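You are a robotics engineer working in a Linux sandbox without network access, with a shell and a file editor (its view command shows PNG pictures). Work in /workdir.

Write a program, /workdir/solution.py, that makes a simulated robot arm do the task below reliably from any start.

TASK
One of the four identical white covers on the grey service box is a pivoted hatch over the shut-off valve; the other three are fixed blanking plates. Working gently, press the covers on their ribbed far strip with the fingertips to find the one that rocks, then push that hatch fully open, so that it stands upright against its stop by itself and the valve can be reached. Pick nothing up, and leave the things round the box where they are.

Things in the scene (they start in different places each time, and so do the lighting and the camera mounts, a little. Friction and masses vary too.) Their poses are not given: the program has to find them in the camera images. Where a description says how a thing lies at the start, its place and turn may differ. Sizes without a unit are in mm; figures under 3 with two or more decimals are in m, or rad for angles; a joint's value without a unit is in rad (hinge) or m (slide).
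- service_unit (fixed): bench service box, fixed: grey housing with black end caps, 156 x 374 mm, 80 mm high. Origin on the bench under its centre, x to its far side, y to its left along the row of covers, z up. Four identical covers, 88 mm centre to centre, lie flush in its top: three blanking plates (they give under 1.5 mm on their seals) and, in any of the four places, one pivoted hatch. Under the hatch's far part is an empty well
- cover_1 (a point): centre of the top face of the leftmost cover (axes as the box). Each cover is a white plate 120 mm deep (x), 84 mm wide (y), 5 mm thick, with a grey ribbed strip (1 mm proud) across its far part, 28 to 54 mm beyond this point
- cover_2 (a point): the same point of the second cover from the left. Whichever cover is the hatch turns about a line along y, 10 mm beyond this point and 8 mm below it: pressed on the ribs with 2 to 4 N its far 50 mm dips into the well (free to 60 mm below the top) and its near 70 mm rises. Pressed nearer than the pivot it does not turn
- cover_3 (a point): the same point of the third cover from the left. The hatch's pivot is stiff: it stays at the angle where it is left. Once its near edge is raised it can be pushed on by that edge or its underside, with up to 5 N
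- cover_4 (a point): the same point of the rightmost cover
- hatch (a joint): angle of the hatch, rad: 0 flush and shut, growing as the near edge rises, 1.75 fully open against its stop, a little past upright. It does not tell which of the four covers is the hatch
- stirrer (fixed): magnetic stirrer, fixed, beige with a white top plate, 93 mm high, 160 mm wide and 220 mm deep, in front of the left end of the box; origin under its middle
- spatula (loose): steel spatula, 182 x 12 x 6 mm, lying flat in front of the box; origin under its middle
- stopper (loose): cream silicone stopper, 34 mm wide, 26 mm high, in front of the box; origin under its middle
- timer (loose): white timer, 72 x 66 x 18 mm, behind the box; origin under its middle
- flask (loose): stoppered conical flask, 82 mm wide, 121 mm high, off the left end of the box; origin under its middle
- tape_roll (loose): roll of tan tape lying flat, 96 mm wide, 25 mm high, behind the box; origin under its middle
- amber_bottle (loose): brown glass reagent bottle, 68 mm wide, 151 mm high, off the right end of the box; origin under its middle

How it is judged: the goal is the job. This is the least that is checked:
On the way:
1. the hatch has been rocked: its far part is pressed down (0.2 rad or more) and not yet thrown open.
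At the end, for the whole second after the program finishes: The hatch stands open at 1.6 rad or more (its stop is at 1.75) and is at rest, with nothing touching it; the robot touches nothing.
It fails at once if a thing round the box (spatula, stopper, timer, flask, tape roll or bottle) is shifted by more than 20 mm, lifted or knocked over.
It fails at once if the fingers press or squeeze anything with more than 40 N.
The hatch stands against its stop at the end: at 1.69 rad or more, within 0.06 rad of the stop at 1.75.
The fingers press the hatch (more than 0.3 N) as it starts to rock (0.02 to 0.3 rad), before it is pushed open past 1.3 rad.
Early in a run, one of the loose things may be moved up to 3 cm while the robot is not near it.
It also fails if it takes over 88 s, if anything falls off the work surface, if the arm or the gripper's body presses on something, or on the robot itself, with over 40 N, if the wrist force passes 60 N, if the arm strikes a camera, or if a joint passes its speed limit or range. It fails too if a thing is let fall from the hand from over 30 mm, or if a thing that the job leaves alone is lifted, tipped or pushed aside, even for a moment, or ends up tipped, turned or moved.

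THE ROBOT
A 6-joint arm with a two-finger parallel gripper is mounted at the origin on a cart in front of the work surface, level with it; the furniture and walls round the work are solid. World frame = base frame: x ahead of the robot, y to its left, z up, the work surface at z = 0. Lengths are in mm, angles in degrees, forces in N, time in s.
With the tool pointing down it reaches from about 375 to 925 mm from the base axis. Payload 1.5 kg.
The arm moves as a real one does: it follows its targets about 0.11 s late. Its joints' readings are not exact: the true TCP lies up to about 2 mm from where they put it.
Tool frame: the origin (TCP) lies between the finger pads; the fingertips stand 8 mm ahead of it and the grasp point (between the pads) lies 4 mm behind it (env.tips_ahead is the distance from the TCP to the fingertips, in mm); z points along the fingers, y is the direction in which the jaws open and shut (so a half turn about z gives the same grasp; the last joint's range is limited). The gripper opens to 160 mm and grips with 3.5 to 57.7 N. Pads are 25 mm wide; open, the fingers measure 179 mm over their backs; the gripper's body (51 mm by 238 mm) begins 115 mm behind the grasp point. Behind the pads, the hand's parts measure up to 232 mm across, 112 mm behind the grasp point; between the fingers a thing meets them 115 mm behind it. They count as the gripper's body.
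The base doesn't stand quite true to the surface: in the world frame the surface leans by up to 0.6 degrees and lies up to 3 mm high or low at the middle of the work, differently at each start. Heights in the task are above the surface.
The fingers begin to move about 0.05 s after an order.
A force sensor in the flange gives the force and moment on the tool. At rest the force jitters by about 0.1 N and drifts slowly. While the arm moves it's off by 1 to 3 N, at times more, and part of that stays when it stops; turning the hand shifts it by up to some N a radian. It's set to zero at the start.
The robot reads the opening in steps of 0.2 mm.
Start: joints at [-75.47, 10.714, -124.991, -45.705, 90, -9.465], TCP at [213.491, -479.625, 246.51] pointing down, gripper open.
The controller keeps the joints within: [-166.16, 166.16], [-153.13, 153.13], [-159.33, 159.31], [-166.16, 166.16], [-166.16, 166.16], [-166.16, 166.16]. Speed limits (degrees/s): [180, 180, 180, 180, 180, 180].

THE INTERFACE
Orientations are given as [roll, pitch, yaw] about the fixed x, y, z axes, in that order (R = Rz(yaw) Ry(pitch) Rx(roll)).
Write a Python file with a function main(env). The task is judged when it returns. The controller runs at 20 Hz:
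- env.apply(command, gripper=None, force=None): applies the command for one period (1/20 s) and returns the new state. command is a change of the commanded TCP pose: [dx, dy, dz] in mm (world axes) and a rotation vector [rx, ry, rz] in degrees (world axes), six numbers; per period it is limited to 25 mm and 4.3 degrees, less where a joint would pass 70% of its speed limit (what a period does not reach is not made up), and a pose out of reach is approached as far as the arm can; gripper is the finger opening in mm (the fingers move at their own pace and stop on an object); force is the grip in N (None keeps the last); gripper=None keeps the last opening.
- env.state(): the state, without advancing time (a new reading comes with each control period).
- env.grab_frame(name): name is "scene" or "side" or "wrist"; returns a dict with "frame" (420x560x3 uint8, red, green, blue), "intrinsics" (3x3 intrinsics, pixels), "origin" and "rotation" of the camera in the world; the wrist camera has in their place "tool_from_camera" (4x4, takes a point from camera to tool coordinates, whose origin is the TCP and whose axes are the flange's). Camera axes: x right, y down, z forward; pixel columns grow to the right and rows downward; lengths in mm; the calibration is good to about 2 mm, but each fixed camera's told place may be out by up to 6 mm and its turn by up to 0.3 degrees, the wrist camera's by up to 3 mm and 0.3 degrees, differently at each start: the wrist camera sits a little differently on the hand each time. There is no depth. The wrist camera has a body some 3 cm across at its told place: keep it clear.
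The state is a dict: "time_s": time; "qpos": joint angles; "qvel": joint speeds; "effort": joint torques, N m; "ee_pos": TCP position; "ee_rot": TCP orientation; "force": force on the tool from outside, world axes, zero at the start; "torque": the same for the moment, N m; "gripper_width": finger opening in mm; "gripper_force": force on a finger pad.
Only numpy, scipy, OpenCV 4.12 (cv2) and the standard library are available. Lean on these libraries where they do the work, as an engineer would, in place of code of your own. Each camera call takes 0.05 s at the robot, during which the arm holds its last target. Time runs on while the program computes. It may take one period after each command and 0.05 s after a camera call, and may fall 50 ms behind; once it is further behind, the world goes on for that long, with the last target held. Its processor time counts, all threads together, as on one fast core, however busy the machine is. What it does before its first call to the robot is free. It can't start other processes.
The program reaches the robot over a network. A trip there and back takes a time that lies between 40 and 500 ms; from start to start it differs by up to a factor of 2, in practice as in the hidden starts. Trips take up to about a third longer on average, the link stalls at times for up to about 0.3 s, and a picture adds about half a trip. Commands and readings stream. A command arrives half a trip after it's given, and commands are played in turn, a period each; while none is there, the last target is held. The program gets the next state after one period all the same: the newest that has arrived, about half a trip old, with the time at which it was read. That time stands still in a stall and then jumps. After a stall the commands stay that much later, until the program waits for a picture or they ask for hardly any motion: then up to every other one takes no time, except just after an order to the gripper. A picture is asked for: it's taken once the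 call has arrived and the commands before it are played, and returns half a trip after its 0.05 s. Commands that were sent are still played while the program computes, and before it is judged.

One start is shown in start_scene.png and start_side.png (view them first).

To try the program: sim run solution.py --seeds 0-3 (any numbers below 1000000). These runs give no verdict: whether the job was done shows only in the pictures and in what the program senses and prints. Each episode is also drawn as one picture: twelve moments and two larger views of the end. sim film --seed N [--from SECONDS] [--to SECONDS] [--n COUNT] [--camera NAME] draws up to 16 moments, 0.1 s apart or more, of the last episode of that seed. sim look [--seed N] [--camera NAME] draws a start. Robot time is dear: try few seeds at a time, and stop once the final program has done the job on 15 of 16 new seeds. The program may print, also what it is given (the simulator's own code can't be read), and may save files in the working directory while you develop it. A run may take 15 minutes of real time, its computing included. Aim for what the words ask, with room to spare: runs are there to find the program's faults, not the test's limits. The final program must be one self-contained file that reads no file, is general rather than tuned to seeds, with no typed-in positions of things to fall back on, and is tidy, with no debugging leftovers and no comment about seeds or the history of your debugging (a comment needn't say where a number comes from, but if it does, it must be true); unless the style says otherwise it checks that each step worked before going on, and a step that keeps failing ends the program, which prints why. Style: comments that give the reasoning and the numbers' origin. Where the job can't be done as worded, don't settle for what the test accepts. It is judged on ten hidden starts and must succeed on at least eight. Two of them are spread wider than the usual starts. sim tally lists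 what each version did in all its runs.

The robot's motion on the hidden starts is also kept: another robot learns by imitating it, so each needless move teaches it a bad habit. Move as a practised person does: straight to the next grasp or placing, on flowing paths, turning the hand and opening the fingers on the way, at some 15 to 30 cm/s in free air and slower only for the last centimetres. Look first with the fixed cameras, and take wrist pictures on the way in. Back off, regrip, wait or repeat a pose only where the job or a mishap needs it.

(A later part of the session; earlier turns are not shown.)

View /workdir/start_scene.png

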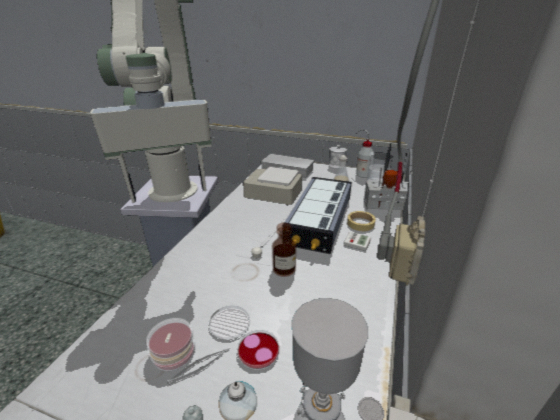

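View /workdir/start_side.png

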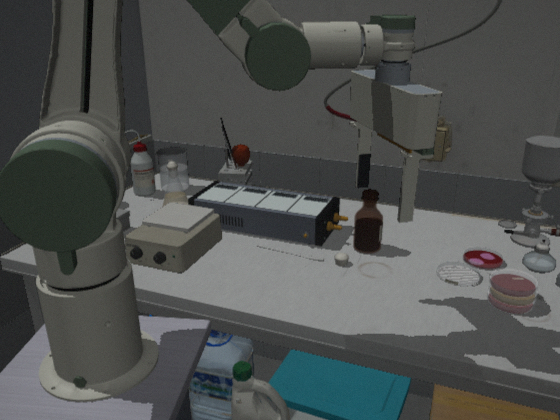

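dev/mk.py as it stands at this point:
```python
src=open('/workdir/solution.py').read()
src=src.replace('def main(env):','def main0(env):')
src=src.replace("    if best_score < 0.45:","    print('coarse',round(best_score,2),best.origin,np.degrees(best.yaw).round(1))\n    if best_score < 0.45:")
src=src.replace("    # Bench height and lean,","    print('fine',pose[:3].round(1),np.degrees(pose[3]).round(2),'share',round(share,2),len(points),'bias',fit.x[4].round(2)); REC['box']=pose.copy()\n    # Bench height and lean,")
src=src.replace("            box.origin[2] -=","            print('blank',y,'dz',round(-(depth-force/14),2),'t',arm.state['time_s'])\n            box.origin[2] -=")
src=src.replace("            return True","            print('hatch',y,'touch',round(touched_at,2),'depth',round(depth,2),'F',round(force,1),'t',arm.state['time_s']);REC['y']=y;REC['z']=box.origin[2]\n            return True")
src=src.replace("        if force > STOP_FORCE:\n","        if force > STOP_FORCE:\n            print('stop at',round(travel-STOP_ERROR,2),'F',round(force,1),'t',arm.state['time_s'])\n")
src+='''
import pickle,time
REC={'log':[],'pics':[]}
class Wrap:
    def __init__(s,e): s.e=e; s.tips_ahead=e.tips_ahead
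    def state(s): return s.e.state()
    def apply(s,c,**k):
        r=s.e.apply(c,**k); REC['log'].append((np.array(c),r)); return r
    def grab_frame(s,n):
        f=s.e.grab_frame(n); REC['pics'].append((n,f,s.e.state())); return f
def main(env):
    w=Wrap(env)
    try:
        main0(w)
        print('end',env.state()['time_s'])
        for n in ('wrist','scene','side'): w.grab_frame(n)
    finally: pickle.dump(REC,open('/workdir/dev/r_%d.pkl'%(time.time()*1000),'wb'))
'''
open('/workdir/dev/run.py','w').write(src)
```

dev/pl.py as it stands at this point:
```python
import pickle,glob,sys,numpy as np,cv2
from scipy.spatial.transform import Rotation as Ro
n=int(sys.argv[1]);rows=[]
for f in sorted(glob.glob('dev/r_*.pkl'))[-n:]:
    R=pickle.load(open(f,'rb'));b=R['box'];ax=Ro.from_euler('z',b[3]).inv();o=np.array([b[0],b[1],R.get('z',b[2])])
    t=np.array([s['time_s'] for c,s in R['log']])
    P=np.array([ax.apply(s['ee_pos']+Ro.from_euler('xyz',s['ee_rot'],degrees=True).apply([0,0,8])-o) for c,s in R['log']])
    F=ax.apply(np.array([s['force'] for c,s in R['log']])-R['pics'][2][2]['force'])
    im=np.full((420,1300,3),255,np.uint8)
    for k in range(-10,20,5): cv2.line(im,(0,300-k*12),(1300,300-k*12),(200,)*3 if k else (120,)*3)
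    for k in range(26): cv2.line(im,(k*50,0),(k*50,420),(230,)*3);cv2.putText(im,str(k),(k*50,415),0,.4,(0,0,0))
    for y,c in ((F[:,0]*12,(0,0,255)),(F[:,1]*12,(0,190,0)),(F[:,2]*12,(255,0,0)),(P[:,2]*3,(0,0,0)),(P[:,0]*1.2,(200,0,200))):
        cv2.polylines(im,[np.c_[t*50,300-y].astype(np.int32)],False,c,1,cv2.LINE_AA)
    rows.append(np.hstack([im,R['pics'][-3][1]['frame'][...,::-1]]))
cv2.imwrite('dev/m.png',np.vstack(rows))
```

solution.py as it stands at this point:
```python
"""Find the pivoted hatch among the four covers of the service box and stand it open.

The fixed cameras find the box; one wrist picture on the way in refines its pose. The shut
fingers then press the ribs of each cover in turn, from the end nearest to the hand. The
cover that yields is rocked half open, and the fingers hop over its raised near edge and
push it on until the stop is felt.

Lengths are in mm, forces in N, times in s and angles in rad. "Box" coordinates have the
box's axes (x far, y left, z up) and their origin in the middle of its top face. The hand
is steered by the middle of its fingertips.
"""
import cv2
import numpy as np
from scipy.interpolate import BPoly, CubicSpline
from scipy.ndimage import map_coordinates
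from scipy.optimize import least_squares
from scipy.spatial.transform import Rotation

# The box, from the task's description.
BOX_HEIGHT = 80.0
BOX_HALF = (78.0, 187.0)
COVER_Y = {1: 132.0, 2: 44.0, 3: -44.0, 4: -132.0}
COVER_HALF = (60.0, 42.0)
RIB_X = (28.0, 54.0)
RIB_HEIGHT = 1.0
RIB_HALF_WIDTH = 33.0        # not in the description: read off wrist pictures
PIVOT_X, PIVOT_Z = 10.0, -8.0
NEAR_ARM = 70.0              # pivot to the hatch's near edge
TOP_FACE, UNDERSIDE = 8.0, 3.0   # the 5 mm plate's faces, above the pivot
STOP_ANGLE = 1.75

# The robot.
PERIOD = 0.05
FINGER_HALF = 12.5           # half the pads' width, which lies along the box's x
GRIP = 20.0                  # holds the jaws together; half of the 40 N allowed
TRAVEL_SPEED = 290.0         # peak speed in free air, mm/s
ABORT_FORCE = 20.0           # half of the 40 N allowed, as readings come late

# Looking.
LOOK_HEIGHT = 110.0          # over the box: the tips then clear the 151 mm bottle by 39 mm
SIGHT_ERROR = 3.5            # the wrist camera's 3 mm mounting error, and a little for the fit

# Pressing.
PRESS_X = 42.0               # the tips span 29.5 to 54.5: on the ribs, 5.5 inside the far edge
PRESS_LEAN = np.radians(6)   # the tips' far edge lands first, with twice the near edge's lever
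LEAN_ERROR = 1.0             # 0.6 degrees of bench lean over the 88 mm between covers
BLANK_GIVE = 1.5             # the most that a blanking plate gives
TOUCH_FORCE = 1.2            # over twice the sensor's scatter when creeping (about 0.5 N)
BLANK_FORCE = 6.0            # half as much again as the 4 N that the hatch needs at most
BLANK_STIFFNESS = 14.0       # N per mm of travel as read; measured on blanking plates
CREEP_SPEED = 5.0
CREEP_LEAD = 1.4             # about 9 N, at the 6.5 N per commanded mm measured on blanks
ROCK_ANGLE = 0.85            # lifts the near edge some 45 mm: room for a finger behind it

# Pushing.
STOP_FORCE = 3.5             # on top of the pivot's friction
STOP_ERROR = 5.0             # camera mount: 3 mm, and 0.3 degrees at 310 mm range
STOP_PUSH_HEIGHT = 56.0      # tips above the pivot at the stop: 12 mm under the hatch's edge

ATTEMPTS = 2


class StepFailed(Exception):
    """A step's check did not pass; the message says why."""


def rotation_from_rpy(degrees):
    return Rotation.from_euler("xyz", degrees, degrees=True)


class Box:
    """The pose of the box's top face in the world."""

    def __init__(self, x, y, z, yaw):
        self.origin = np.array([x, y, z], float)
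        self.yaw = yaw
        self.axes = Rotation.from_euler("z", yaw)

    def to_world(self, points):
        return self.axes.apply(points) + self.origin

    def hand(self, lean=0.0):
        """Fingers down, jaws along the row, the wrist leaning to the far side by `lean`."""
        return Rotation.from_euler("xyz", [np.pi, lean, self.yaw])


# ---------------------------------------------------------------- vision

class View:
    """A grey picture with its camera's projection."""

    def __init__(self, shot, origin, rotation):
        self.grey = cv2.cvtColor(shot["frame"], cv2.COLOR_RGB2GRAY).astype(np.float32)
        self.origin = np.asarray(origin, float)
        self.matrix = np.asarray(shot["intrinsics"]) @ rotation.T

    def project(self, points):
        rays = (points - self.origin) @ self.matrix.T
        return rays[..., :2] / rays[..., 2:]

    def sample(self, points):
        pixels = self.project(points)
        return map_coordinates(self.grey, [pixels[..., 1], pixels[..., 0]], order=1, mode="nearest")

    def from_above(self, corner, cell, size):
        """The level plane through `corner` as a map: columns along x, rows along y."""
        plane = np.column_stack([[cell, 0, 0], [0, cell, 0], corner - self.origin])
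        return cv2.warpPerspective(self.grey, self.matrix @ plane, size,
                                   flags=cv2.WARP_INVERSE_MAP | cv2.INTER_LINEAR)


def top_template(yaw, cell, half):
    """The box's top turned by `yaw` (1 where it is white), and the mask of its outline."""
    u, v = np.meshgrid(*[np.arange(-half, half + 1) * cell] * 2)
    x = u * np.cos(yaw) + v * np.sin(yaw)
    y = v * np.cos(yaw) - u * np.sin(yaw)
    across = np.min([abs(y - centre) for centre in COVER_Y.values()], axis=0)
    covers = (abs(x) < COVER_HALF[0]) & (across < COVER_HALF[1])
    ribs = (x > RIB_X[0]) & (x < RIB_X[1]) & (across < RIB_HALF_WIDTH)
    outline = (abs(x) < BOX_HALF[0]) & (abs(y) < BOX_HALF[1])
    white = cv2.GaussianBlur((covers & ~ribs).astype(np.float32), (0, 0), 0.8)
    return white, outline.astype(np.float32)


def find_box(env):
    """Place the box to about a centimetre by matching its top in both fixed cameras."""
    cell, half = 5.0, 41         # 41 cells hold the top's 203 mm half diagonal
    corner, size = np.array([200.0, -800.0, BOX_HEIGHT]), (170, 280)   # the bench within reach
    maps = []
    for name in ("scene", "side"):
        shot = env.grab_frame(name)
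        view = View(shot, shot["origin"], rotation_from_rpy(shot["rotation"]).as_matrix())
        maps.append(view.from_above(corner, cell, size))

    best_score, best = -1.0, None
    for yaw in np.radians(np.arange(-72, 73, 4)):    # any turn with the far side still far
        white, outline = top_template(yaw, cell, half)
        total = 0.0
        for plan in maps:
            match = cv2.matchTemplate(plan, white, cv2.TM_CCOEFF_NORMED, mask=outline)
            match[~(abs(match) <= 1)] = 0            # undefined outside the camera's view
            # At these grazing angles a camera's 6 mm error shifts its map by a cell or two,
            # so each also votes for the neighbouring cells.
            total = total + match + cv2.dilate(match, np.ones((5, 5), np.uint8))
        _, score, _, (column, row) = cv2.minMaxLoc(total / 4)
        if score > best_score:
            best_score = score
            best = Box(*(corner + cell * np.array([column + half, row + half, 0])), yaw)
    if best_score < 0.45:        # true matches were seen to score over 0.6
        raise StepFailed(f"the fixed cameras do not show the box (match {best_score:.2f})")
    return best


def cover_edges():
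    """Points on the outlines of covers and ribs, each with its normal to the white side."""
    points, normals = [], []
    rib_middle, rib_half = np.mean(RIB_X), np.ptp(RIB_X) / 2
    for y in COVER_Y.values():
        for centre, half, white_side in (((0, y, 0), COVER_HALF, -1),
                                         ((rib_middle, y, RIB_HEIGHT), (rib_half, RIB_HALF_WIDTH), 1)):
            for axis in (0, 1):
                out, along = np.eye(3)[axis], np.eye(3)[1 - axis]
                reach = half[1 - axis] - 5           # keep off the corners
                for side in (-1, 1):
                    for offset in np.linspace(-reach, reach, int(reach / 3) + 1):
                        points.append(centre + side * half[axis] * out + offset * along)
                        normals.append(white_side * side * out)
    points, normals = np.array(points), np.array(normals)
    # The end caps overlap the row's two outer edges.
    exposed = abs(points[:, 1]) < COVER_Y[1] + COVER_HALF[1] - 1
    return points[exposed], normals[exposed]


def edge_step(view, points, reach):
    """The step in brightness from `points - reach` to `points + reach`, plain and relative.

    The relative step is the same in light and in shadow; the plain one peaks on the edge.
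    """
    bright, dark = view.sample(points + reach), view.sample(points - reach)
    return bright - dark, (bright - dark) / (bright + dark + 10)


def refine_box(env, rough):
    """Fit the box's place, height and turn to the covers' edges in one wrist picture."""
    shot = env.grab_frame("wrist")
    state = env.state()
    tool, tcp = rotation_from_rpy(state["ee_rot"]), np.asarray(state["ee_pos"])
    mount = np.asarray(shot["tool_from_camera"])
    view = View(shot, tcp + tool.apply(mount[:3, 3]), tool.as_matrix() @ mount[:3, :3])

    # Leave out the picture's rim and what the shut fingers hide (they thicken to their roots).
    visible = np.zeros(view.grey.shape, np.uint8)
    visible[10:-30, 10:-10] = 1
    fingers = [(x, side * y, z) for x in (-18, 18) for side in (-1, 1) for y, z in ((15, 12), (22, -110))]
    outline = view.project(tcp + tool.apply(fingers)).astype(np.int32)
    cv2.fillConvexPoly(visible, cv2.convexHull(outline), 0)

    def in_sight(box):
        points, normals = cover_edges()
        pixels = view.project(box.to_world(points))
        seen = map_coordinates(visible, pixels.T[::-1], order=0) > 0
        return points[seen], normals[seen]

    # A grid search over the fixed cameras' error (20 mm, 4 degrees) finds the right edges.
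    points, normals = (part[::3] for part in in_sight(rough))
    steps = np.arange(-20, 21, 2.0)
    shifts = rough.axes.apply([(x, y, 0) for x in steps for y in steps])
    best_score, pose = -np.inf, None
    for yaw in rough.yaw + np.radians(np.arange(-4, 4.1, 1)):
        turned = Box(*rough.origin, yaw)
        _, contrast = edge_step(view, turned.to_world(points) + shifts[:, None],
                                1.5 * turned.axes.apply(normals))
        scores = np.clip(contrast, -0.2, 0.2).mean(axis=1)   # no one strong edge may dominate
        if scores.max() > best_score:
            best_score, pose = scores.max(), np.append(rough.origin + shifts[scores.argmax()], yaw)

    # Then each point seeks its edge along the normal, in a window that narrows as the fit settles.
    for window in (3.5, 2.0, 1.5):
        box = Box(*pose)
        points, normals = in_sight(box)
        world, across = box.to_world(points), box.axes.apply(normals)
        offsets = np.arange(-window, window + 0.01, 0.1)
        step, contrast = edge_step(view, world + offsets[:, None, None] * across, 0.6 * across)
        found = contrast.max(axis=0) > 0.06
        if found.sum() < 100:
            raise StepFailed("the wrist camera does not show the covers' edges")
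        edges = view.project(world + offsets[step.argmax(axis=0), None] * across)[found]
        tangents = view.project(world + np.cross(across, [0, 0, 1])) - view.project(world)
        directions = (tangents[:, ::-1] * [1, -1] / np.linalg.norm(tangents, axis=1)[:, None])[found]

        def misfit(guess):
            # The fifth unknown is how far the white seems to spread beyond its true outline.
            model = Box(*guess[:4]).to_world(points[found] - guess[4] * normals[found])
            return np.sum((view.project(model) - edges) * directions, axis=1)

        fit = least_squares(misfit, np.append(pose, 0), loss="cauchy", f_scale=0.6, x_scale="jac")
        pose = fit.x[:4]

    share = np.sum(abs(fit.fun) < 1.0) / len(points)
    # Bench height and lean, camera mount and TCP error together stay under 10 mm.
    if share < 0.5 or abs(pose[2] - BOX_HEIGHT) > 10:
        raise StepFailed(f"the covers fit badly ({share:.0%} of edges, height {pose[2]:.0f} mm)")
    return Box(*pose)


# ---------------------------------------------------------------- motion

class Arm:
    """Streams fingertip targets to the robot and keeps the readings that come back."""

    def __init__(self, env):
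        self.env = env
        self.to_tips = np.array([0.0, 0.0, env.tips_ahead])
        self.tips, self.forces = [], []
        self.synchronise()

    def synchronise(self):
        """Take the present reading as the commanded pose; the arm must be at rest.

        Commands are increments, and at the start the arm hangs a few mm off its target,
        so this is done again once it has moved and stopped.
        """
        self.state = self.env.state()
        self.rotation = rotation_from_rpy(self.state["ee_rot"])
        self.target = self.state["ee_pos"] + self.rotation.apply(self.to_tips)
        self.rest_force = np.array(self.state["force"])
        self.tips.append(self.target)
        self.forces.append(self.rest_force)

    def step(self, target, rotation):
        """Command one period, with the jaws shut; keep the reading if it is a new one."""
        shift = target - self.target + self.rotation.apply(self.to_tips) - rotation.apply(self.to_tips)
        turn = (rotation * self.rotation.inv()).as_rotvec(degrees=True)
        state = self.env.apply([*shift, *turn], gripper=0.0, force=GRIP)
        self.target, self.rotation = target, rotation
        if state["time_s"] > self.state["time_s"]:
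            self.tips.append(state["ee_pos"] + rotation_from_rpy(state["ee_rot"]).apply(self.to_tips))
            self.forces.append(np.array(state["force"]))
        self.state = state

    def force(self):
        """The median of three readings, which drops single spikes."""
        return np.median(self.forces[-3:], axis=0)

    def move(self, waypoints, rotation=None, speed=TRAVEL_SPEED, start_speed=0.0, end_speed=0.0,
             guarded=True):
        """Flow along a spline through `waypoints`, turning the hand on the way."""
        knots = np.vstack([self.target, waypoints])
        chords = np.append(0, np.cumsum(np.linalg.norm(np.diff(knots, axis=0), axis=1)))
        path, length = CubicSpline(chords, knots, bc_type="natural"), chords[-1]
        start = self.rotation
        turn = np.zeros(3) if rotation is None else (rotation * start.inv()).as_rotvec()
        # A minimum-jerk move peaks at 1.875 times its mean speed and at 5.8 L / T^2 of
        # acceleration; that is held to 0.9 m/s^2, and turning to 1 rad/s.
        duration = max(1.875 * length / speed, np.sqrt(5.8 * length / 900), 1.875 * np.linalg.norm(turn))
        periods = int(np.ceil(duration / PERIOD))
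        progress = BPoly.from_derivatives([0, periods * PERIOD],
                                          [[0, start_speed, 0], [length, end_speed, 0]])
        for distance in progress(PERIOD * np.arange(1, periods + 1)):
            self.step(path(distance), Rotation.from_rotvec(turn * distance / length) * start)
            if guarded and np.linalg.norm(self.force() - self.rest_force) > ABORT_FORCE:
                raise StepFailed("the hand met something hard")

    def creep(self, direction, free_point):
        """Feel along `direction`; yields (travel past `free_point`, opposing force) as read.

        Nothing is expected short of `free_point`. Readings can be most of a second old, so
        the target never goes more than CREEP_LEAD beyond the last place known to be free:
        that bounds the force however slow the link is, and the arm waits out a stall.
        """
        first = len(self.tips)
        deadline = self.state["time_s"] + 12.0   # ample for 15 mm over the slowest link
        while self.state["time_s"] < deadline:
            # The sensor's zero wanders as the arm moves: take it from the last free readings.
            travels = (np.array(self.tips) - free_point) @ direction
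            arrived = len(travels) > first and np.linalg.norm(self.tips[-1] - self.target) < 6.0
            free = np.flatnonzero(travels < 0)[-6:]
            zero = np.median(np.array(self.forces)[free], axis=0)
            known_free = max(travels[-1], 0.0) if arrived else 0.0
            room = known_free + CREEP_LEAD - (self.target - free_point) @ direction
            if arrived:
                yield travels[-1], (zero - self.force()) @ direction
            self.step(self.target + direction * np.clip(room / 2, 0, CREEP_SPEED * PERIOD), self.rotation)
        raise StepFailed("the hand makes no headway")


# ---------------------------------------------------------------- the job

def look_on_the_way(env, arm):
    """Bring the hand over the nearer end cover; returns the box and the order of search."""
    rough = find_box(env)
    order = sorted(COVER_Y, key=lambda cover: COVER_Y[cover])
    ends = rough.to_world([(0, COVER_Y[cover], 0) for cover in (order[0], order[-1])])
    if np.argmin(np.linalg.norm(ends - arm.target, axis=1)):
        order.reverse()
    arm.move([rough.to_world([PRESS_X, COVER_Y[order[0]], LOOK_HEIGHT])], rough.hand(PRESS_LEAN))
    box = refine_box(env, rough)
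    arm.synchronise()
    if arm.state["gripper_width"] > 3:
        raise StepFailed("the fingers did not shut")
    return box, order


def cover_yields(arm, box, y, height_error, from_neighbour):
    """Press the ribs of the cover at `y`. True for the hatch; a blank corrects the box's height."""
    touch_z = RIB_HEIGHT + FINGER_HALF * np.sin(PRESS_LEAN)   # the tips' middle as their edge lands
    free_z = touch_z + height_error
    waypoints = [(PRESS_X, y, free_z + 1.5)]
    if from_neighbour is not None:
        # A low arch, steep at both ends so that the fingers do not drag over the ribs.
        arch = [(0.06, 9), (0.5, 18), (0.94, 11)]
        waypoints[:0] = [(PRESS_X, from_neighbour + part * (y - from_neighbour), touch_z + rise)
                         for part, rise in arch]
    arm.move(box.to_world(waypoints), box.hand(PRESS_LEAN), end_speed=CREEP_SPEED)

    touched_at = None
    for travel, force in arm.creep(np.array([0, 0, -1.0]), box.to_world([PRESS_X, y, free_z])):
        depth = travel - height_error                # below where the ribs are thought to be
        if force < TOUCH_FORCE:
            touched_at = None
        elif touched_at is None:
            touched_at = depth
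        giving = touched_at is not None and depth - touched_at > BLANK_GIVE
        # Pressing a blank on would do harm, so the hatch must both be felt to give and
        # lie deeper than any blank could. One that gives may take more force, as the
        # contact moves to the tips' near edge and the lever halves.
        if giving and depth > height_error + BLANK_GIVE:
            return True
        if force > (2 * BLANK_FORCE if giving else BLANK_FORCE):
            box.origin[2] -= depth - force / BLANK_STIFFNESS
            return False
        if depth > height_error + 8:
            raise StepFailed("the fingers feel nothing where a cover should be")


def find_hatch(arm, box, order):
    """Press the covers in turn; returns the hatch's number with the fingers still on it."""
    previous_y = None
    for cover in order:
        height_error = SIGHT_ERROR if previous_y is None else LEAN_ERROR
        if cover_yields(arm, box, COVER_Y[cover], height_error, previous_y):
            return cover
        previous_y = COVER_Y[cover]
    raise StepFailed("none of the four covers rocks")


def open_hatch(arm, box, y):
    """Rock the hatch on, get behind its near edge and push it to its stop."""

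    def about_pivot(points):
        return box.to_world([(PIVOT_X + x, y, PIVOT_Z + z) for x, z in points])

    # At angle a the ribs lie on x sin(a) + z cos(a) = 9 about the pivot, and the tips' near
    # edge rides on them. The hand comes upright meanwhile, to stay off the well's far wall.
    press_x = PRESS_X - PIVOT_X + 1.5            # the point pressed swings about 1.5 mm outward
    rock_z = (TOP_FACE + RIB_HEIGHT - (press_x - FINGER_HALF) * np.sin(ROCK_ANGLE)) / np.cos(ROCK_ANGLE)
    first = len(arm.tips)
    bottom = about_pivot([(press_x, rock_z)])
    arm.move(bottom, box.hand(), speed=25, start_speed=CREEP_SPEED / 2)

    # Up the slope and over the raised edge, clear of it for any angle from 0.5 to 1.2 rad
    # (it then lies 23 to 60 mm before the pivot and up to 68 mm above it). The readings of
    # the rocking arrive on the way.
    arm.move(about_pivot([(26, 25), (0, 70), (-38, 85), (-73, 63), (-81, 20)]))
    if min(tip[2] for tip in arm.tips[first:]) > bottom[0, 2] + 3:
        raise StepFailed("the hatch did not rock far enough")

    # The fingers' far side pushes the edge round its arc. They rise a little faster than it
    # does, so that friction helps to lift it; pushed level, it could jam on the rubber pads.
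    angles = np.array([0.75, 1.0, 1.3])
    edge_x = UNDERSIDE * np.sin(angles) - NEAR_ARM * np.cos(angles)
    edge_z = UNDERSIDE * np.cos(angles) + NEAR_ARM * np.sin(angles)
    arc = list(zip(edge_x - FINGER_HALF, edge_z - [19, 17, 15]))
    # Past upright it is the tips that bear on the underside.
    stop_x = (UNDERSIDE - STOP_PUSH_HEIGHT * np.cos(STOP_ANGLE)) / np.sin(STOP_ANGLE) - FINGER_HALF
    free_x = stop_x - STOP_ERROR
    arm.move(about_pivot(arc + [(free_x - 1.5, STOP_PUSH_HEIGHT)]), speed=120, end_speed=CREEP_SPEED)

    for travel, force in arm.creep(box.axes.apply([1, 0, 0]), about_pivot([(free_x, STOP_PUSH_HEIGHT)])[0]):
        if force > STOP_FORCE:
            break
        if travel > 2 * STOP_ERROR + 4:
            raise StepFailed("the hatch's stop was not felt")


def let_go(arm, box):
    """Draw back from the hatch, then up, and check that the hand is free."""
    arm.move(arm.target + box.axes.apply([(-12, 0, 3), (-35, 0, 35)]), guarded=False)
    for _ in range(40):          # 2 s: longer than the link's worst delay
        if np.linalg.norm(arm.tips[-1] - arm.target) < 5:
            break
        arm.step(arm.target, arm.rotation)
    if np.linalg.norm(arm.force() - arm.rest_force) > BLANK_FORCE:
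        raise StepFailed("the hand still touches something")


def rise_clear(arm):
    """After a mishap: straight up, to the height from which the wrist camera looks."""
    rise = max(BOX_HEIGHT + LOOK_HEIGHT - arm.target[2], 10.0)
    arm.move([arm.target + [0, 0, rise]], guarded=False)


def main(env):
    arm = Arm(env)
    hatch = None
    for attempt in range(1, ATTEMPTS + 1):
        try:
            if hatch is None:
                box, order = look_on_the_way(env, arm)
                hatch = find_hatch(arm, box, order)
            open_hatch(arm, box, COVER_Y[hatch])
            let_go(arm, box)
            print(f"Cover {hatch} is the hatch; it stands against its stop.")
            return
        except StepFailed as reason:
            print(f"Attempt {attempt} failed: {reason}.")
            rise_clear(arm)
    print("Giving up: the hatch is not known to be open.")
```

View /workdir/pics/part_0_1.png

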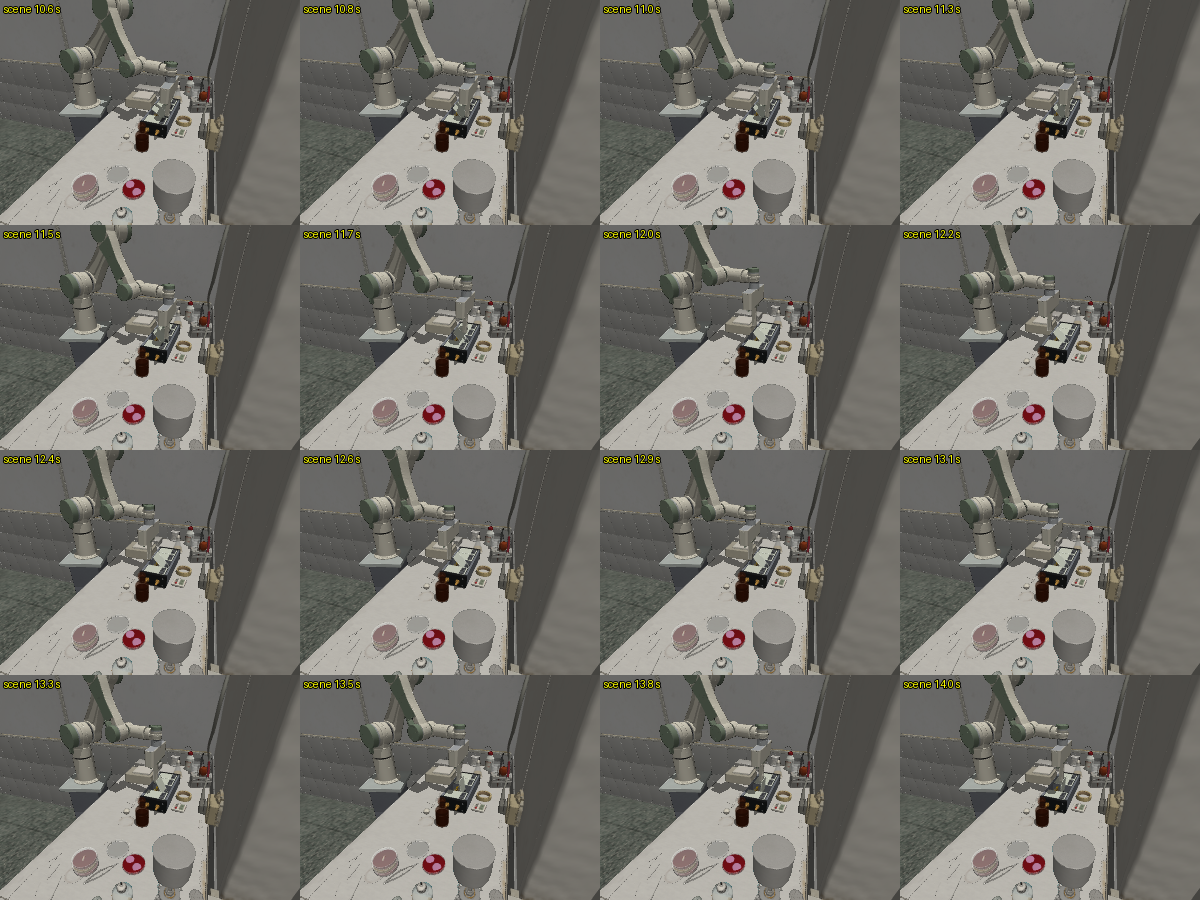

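```bash
cd /workdir; python3 - <<'E'
s=open('solution.py').read()
def rep(a,b):
    global s
    assert s.count(a)==1,a
    s=s.replace(a,b)
rep('''def refine_box(env, rough):
    """Fit the box's place, height and turn to the covers' edges in one wrist picture."""
    shot = env.grab_frame("wrist")
    state = env.state()
    tool, tcp = rotation_from_rpy(state["ee_rot"]), np.asarray(state["ee_pos"])
    mount = np.asarray(shot["tool_from_camera"])
    view = View(shot, tcp + tool.apply(mount[:3, 3]), tool.as_matrix() @ mount[:3, :3])
''','''def wrist_view(env):
    """A wrist picture, taken when the commands sent have been played, with the TCP's pose."""
    shot = env.grab_frame("wrist")
    state = env.state()
    tool, tcp = rotation_from_rpy(state["ee_rot"]), np.asarray(state["ee_pos"])
    mount = np.asarray(shot["tool_from_camera"])
    return View(shot, tcp + tool.apply(mount[:3, 3]), tool.as_matrix() @ mount[:3, :3]), tcp, tool


def refine_box(env, rough):
    """Fit the box's place, height and turn to the covers' edges in one wrist picture."""
    view, tcp, tool = wrist_view(env)
''')
rep('''    return Box(*pose)


# ---------------------------------------------------------------- motion
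''','''    return Box(*pose)


def near_edge(angle, face):
    """(x, z) about the pivot of the hatch's near edge, on the face `face` above the pivot."""
    return (face * np.sin(angle) - NEAR_ARM * np.cos(angle),
            face * np.cos(angle) + NEAR_ARM * np.sin(angle))


def seen_hatch_angle(env, box, y):
    """The open hatch's angle, from its near edge: a white bar over the dark well."""
    view, _, _ = wrist_view(env)
    angles = np.arange(1.3, 1.95, 0.005)

    def brightness(face):
        lines = [box.about_pivot(y + offset, np.column_stack(near_edge(angles, face)))
                 for offset in np.linspace(-36, 36, 13)]
        return view.sample(np.array(lines))

    # Just inside the bar against just outside it, on both of its sides.
    inside = np.minimum(brightness(UNDERSIDE + 0.8), brightness(TOP_FACE - 0.8))
    outside = (brightness(UNDERSIDE - 0.8) + brightness(TOP_FACE + 0.8)) / 2
    return angles[np.argmax((inside - outside).mean(axis=0))]


# ---------------------------------------------------------------- motion
''')
rep('''    def hand(self, lean''','''    def about_pivot(self, y, points):
        """World points from (x, z) pairs measured from the pivot of the cover at `y`."""
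        return self.to_world([(PIVOT_X + x, y, PIVOT_Z + z) for x, z in points])

    def hand(self, lean''')
rep('''        # A minimum-jerk move peaks at 1.875 times its mean speed and at 5.8 L / T^2 of
        # acceleration; that is held to 0.9 m/s^2, and turning to 1 rad/s.
        duration = max(1.875 * length / speed, np.sqrt(5.8 * length / 900), 1.875 * np.linalg.norm(turn))
        periods = int(np.ceil(duration / PERIOD))
        progress = BPoly.from_derivatives([0, periods * PERIOD],
                                          [[0, start_speed, 0], [length, end_speed, 0]])
''','''        # A minimum-jerk move peaks at 1.875 times its mean speed and at 5.8 L / T^2 of
        # acceleration; that is held to 0.8 m/s^2, and turning to 1 rad/s.
        duration = max(1.875 * length / speed, np.sqrt(5.8 * length / 800), 1.875 * np.linalg.norm(turn))
        ending = [length, end_speed, 0]
        if end_speed:
            # After a brisk stop the arm was seen to ring by 2 mm, too much before a contact.
            # So these moves end without jerk too, and take longer.
            ending.append(0)
            duration *= 1.25
        periods = int(np.ceil(duration / PERIOD))
        progress = BPoly.from_derivatives([0, periods * PERIOD], [[0, start_speed, 0], ending])
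''')
rep("np.clip(room / 2, 0, CREEP_SPEED * PERIOD)","np.clip(0.7 * room, 0, CREEP_SPEED * PERIOD)")
rep("CREEP_LEAD = 1.4             # about 9 N,","CREEP_LEAD = 1.2             # about 8 N,")
rep("BLANK_FORCE = 6.0            # half as much again as the 4 N that the hatch needs at most","BLANK_FORCE = 5.0            # the hatch needs at most 4 N")
rep("TRAVEL_SPEED = 290.0         # peak speed in free air, mm/s\n","TRAVEL_SPEED = 290.0         # peak speed in free air, mm/s\nRELEASE_SPEED = 10.0         # leaving a contact already under way cuts its peak force short\n")
rep("ROCK_ANGLE = 0.85 ","LANDING_Z = -0.5             # tips' height over the top as seen when the ribs are felt: mean of trials\nROCK_ANGLE = 0.85 ")
i=s.index('# ---------------------------------------------------------------- the job')
s=s[:i]+'''# ---------------------------------------------------------------- the job

def search_order(arm, box):
    """The covers along the row, from the end nearer to the hand."""
    order = sorted(COVER_Y)
    ends = box.to_world([(0, COVER_Y[order[0]], 0), (0, COVER_Y[order[-1]], 0)])
    return order[::-1] if np.argmin(np.linalg.norm(ends - arm.target, axis=1)) else order


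def look_on_the_way(env, arm, rough, y):
    """Bring the hand over the ribs of the cover at `y`, shutting the fingers, and refine the box."""
    arm.move([rough.to_world([PRESS_X, y, LOOK_HEIGHT])], rough.hand(PRESS_LEAN))
    box = refine_box(env, rough)
    arm.synchronise()
    if arm.state["gripper_width"] > 3:
        raise StepFailed("the fingers did not shut")
    return box


def cover_yields(arm, box, y, previous_y):
    """Press the ribs of the cover at `y`. True for the hatch; a blank corrects the box's height."""
    if previous_y is None:
        landing_z, height_error = RIB_HEIGHT - SIGHT_BIAS, SIGHT_ERROR
        arch, start_speed = [], 0.0
    else:
        landing_z, height_error = RIB_HEIGHT, LEAN_ERROR
        # A low arch, steep at both ends so that the fingers do not drag over the ribs.
        arch = [(PRESS_X, previous_y + part * (y - previous_y), landing_z + rise)
                for part, rise in ((0.06, 9), (0.5, 18), (0.94, 11))]
        start_speed = RELEASE_SPEED
    free_z = landing_z + height_error
    arm.move(box.to_world(arch + [(PRESS_X, y, free_z + 1.0)]), box.hand(PRESS_LEAN),
             start_speed=start_speed, end_speed=CREEP_SPEED)

    touched_at = None
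    for travel, force in arm.creep(np.array([0, 0, -1.0]), box.to_world([PRESS_X, y, free_z])):
        if force < TOUCH_FORCE:
            touched_at = None
        elif touched_at is None:
            touched_at = travel
        giving = touched_at is not None and travel - touched_at > BLANK_GIVE
        # Pressing a blank on would do harm, so the tips must be deeper than any blank lets
        # them go, and either feel the cover give or (a light hatch) be 3 mm deeper still.
        beyond_blank = travel - 2 * height_error - BLANK_GIVE
        if beyond_blank > (0 if giving else 3):
            if touched_at is not None and previous_y is None:
                box.origin[2] += min(free_z - touched_at - RIB_HEIGHT, 0) * 0
            return True
        # A cover that gives may take twice the force: the contact moves to the tips' near
        # edge as it tilts, which halves the lever.
        if force > (2 * BLANK_FORCE if giving else BLANK_FORCE):
            box.origin[2] += free_z - travel + force / BLANK_STIFFNESS - RIB_HEIGHT
            return False


def rock_and_get_behind(arm, box, y):
    """Press the hatch half open, then hop over its raised near edge."""
    # At angle a the ribs lie on x sin(a) + z cos(a) = 9 about the pivot, and the tips' near
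    # edge rides on them. The hand comes upright meanwhile, to stay off the well's far wall.
    press_x = PRESS_X - PIVOT_X + 1.5            # the point pressed swings about 1.5 mm outward
    rock_z = (TOP_FACE + RIB_HEIGHT - (press_x - FINGER_HALF) * np.sin(ROCK_ANGLE)) / np.cos(ROCK_ANGLE)
    first = len(arm.tips)
    bottom = box.about_pivot(y, [(press_x, rock_z)])
    arm.move(bottom, box.hand(), speed=30, start_speed=CREEP_SPEED / 2)

    # The readings of the rocking arrive during the hop, so they are checked after it.
    arm.move(box.about_pivot(y, HOP), speed=250)
    if min(tip[2] for tip in arm.tips[first:]) > bottom[0, 2] + 3:
        raise StepFailed("the hatch did not rock far enough")


def find_and_rock(env, arm, rough):
    """Press the covers in turn and rock the one that yields; returns the box and that cover."""
    order = search_order(arm, rough)
    box = look_on_the_way(env, arm, rough, COVER_Y[order[0]])
    previous_y = None
    for cover in order:
        if cover_yields(arm, box, COVER_Y[cover], previous_y):
            rock_and_get_behind(arm, box, COVER_Y[cover])
            return box, cover
        previous_y = COVER_Y[cover]
    raise StepFailed("none of the four covers rocks")


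def push_to_stop(env, arm, box, y):
    """Push the half-open hatch on until its stop is felt, let go, and see that it stays."""
    behind = box.about_pivot(y, HOP[-2:])
    if np.linalg.norm(arm.target - behind[-1]) > 1:      # a second try starts from above
        arm.move(behind)

    # The fingers' far side pushes the edge round its arc. They rise a little faster than it
    # does, so that friction helps to lift it; pushed level, it could jam on the fingers.
    edge_x, edge_z = near_edge(np.array([0.75, 1.0, 1.3]), UNDERSIDE)
    arc = list(zip(edge_x - FINGER_HALF, edge_z - [19, 17, 15]))
    # Past upright it is the tips that bear on the underside.
    stop_x = (UNDERSIDE - STOP_PUSH_HEIGHT * np.cos(STOP_ANGLE)) / np.sin(STOP_ANGLE) - FINGER_HALF
    free_x = stop_x - STOP_ERROR
    arm.move(box.about_pivot(y, arc + [(free_x - 1.0, STOP_PUSH_HEIGHT)]), speed=150, end_speed=CREEP_SPEED)

    free_point = box.about_pivot(y, [(free_x, STOP_PUSH_HEIGHT)])[0]
    for travel, force in arm.creep(box.axes.apply([1, 0, 0]), free_point):
        if force > STOP_FORCE:
            break
        if travel > 2 * STOP_ERROR + 4:
            raise StepFailed("the hatch's stop was not felt")

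    # Straight back first, so as not to drag the hatch, then up.
    arm.move(arm.target + box.axes.apply([(-12, 0, 3), (-35, 0, 35)]),
             start_speed=RELEASE_SPEED, guarded=False)
    angle = seen_hatch_angle(env, box, y)
    if angle < STOP_ANGLE - 0.06:                        # the task's tolerance
        raise StepFailed(f"the hatch is seen at only {angle:.2f} rad")
    return angle


def with_retry(arm, step):
    """Run `step`; after a failed check lift the hand clear and try once more."""
    for last_try in (False, True):
        try:
            return step()
        except StepFailed as reason:
            rise = BOX_HEIGHT + LOOK_HEIGHT - arm.target[2]
            if rise > 10:
                arm.move([arm.target + [0, 0, rise]], start_speed=RELEASE_SPEED, guarded=False)
            if last_try:
                raise
            print(f"Trying again: {reason}.")


def main(env):
    arm = Arm(env)
    try:
        rough = with_retry(arm, lambda: find_box(env))
        box, hatch = with_retry(arm, lambda: find_and_rock(env, arm, rough))
        angle = with_retry(arm, lambda: push_to_stop(env, arm, box, COVER_Y[hatch]))
    except StepFailed as reason:
        print(f"Giving up: {reason}.")
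    else:
        print(f"Cover {hatch} is the hatch; it stands against its stop, seen at {angle:.2f} rad.")
'''
# the height bias belongs to the box's pose
rep('''        landing_z, height_error = RIB_HEIGHT - SIGHT_BIAS, SIGHT_ERROR
        arch, start_speed = [], 0.0
    else:
        landing_z, height_error = RIB_HEIGHT, LEAN_ERROR
''','''        height_error, start_speed, arch = SIGHT_ERROR, 0.0, []
    else:
        height_error, start_speed = LEAN_ERROR, RELEASE_SPEED
''')
rep("(y - previous_y), landing_z + rise)","(y - previous_y), RIB_HEIGHT + rise)")
rep("        start_speed = RELEASE_SPEED\n    free_z = landing_z + height_error","    free_z = RIB_HEIGHT + height_error")
rep('''            if touched_at is not None and previous_y is None:
                box.origin[2] += min(free_z - touched_at - RIB_HEIGHT, 0) * 0
''','')
rep("box.origin[2] += free_z - travel + force / BLANK_STIFFNESS - RIB_HEIGHT","box.origin[2] += height_error - travel + force / BLANK_STIFFNESS")
rep("LANDING_Z = -0.5             # tips' height over the top as seen when the ribs are felt: mean of trials\n","")
rep("SIGHT_ERROR = 3.5 ","SIGHT_BIAS = 1.5             # in trials the ribs were felt about this much lower than seen\nSIGHT_ERROR = 3.5 ")
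rep("    arm.synchronise()\n    if arm","    box.origin[2] -= SIGHT_BIAS\n    arm.synchronise()\n    if arm")
rep("\nATTEMPTS = 2\n","")
rep("# Pushing.\n","""# Pushing. The hop is (x, z) of the tips about the pivot: up the slope, over the raised edge
# and down behind it. It clears the edge for any angle from 0.5 to 1.2 rad, when that lies
# 18 to 60 mm before the pivot and up to 68 mm above it.
HOP = [(26, 25), (3, 72), (-38, 85), (-73, 63), (-81, 22)]
""")
open('solution.py','w').write(s)
m=open('dev/mk.py').read().split('\n')
m=[l for l in m if 'box.origin[2] -=' not in l and 'return True' not in l]
m.insert(4,'''src=src.replace("            box.origin[2] +=","            print('blank',y,'dz',round(height_error-travel+force/14,2),'t',arm.state['time_s'])\\n            box.origin[2] +=")
src=src.replace("            return True","            print('hatch',y,'touch dz',touched_at and round(height_error-touched_at,2),'depth',round(travel-height_error,2),'F',round(force,1),'t',arm.state['time_s']);REC['y']=y;REC['z']=box.origin[2]\\n            return True")''')
open('dev/mk.py','w').write('\n'.join(m).replace("('wrist','scene','side'): w","('scene','side'): w"))
E
python3 dev/mk.py; cat > dev/ta.py <<'E'
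import sys;sys.path.insert(0,'/workdir/dev')
import run as S,pickle,glob,numpy as np
class E:
    def __init__(s,d,st=None): s.d=d;s.st=st
    def grab_frame(s,n): return s.d
    def state(s): return s.st
for f in sorted(glob.glob('dev/r_*.pkl')):
    R=pickle.load(open(f,'rb'));p=R['pics'][-3];b=R['box']
    print([round(S.seen_hatch_angle(E(p[1],p[2]),S.Box(b[0],b[1],z,b[3]),R['y']),3) for z in (b[2],R['z'])])
E
python3 dev/ta.py; sim run dev/run.py --seeds 4-7; python3 dev/pl.py 4
```

View /workdir/dev/m.png

```text
[np.float64(1.74), np.float64(1.735)]
[np.float64(1.725), np.float64(1.72)]
[np.float64(1.735), np.float64(1.73)]
seed 4: ran (20.23 s, 0.5 s of it while the program computed)
  peaks (forces smoothed over 0.04 s; joint_speed as a share of its limit): {'wrist_N': 14.95, 'joint_speed': 0.25}
  printed:
    coarse 0.78 [ 535. -280.   80.] -28.0
    fine [ 542.2 -286.7   80.9] -29.39 share 0.97 179 bias 0.06
    blank -132.0 dz 3.22 t 5.7417
    blank -44.0 dz -0.5 t 8.35
    hatch 44.0 touch dz 0.3 depth 2.64 F 1.8 t 11.75
    stop at -0.59 F 3.5 t 17.2417
    Cover 2 is the hatch; it stands against its stop, seen at 1.72 rad.
    end 18.2167
seed 5: ran (15.9 s, 0.5 s of it while the program computed)
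  peaks (forces smoothed over 0.04 s; joint_speed as a share of its limit): {'wrist_N': 12.61, 'joint_speed': 0.25}
  printed:
    coarse 0.86 [ 620. -240.   80.] -12.0
    fine [ 624.  -244.8   77.8] -12.24 share 0.88 180 bias -0.03
    hatch -132.0 touch dz 1.81 depth 5.12 F 3.3 t 8.6
    stop at -3.72 F 3.7 t 13.2
    Cover 4 is the hatch; it stands against its stop, seen at 1.70 rad.
    end 14.0833
seed 6: ran (27.63 s, 0.53 s of it while the program computed)
  peaks (forces smoothed over 0.04 s; joint_speed as a share of its limit): {'wrist_N': 15.66, 'joint_speed': 0.24}
  printed:
    coarse 0.8 [ 490. -320.   80.] -36.0
    fine [ 484.3 -332.    85.5] -34.53 share 0.92 177 bias 0.05
    blank -132.0 dz -2.09 t 7.7667
    blank -44.0 dz -0.18 t 10.5667
    blank 44.0 dz -0.37 t 13.5167
    hatch 132.0 touch dz -3.45 depth 4.97 F 2.8 t 19.5667
    stop at -0.48 F 4.4 t 24.9167
    Cover 1 is the hatch; it stands against its stop, seen at 1.71 rad.
    end 25.8167
seed 7: ran (21.85 s, 0.51 s of it while the program computed)
  peaks (forces smoothed over 0.04 s; joint_speed as a share of its limit): {'wrist_N': 13.58, 'joint_speed': 0.25}
  printed:
    coarse 0.86 [ 610. -210.   80.] -16.0
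    fine [ 608.3 -216.3   83.5] -14.98 share 0.94 175 bias 0.14
    blank -132.0 dz -1.18 t 7.7333
    blank -44.0 dz 0.87 t 9.6833
    hatch 44.0 touch dz -0.84 depth 2.57 F 1.7 t 12.9333
    stop at -0.1 F 4.1 t 18.7833
    Cover 2 is the hatch; it stands against its stop, seen at 1.71 rad.
    end 19.7833
seed 4 drawn, picture: /workdir/pics/film_17_4.png
seed 5 drawn, picture: /workdir/pics/film_17_5.png
seed 6 drawn, picture: /workdir/pics/film_17_6.png
seed 7 drawn, picture: /workdir/pics/film_17_7.png
4 run
```

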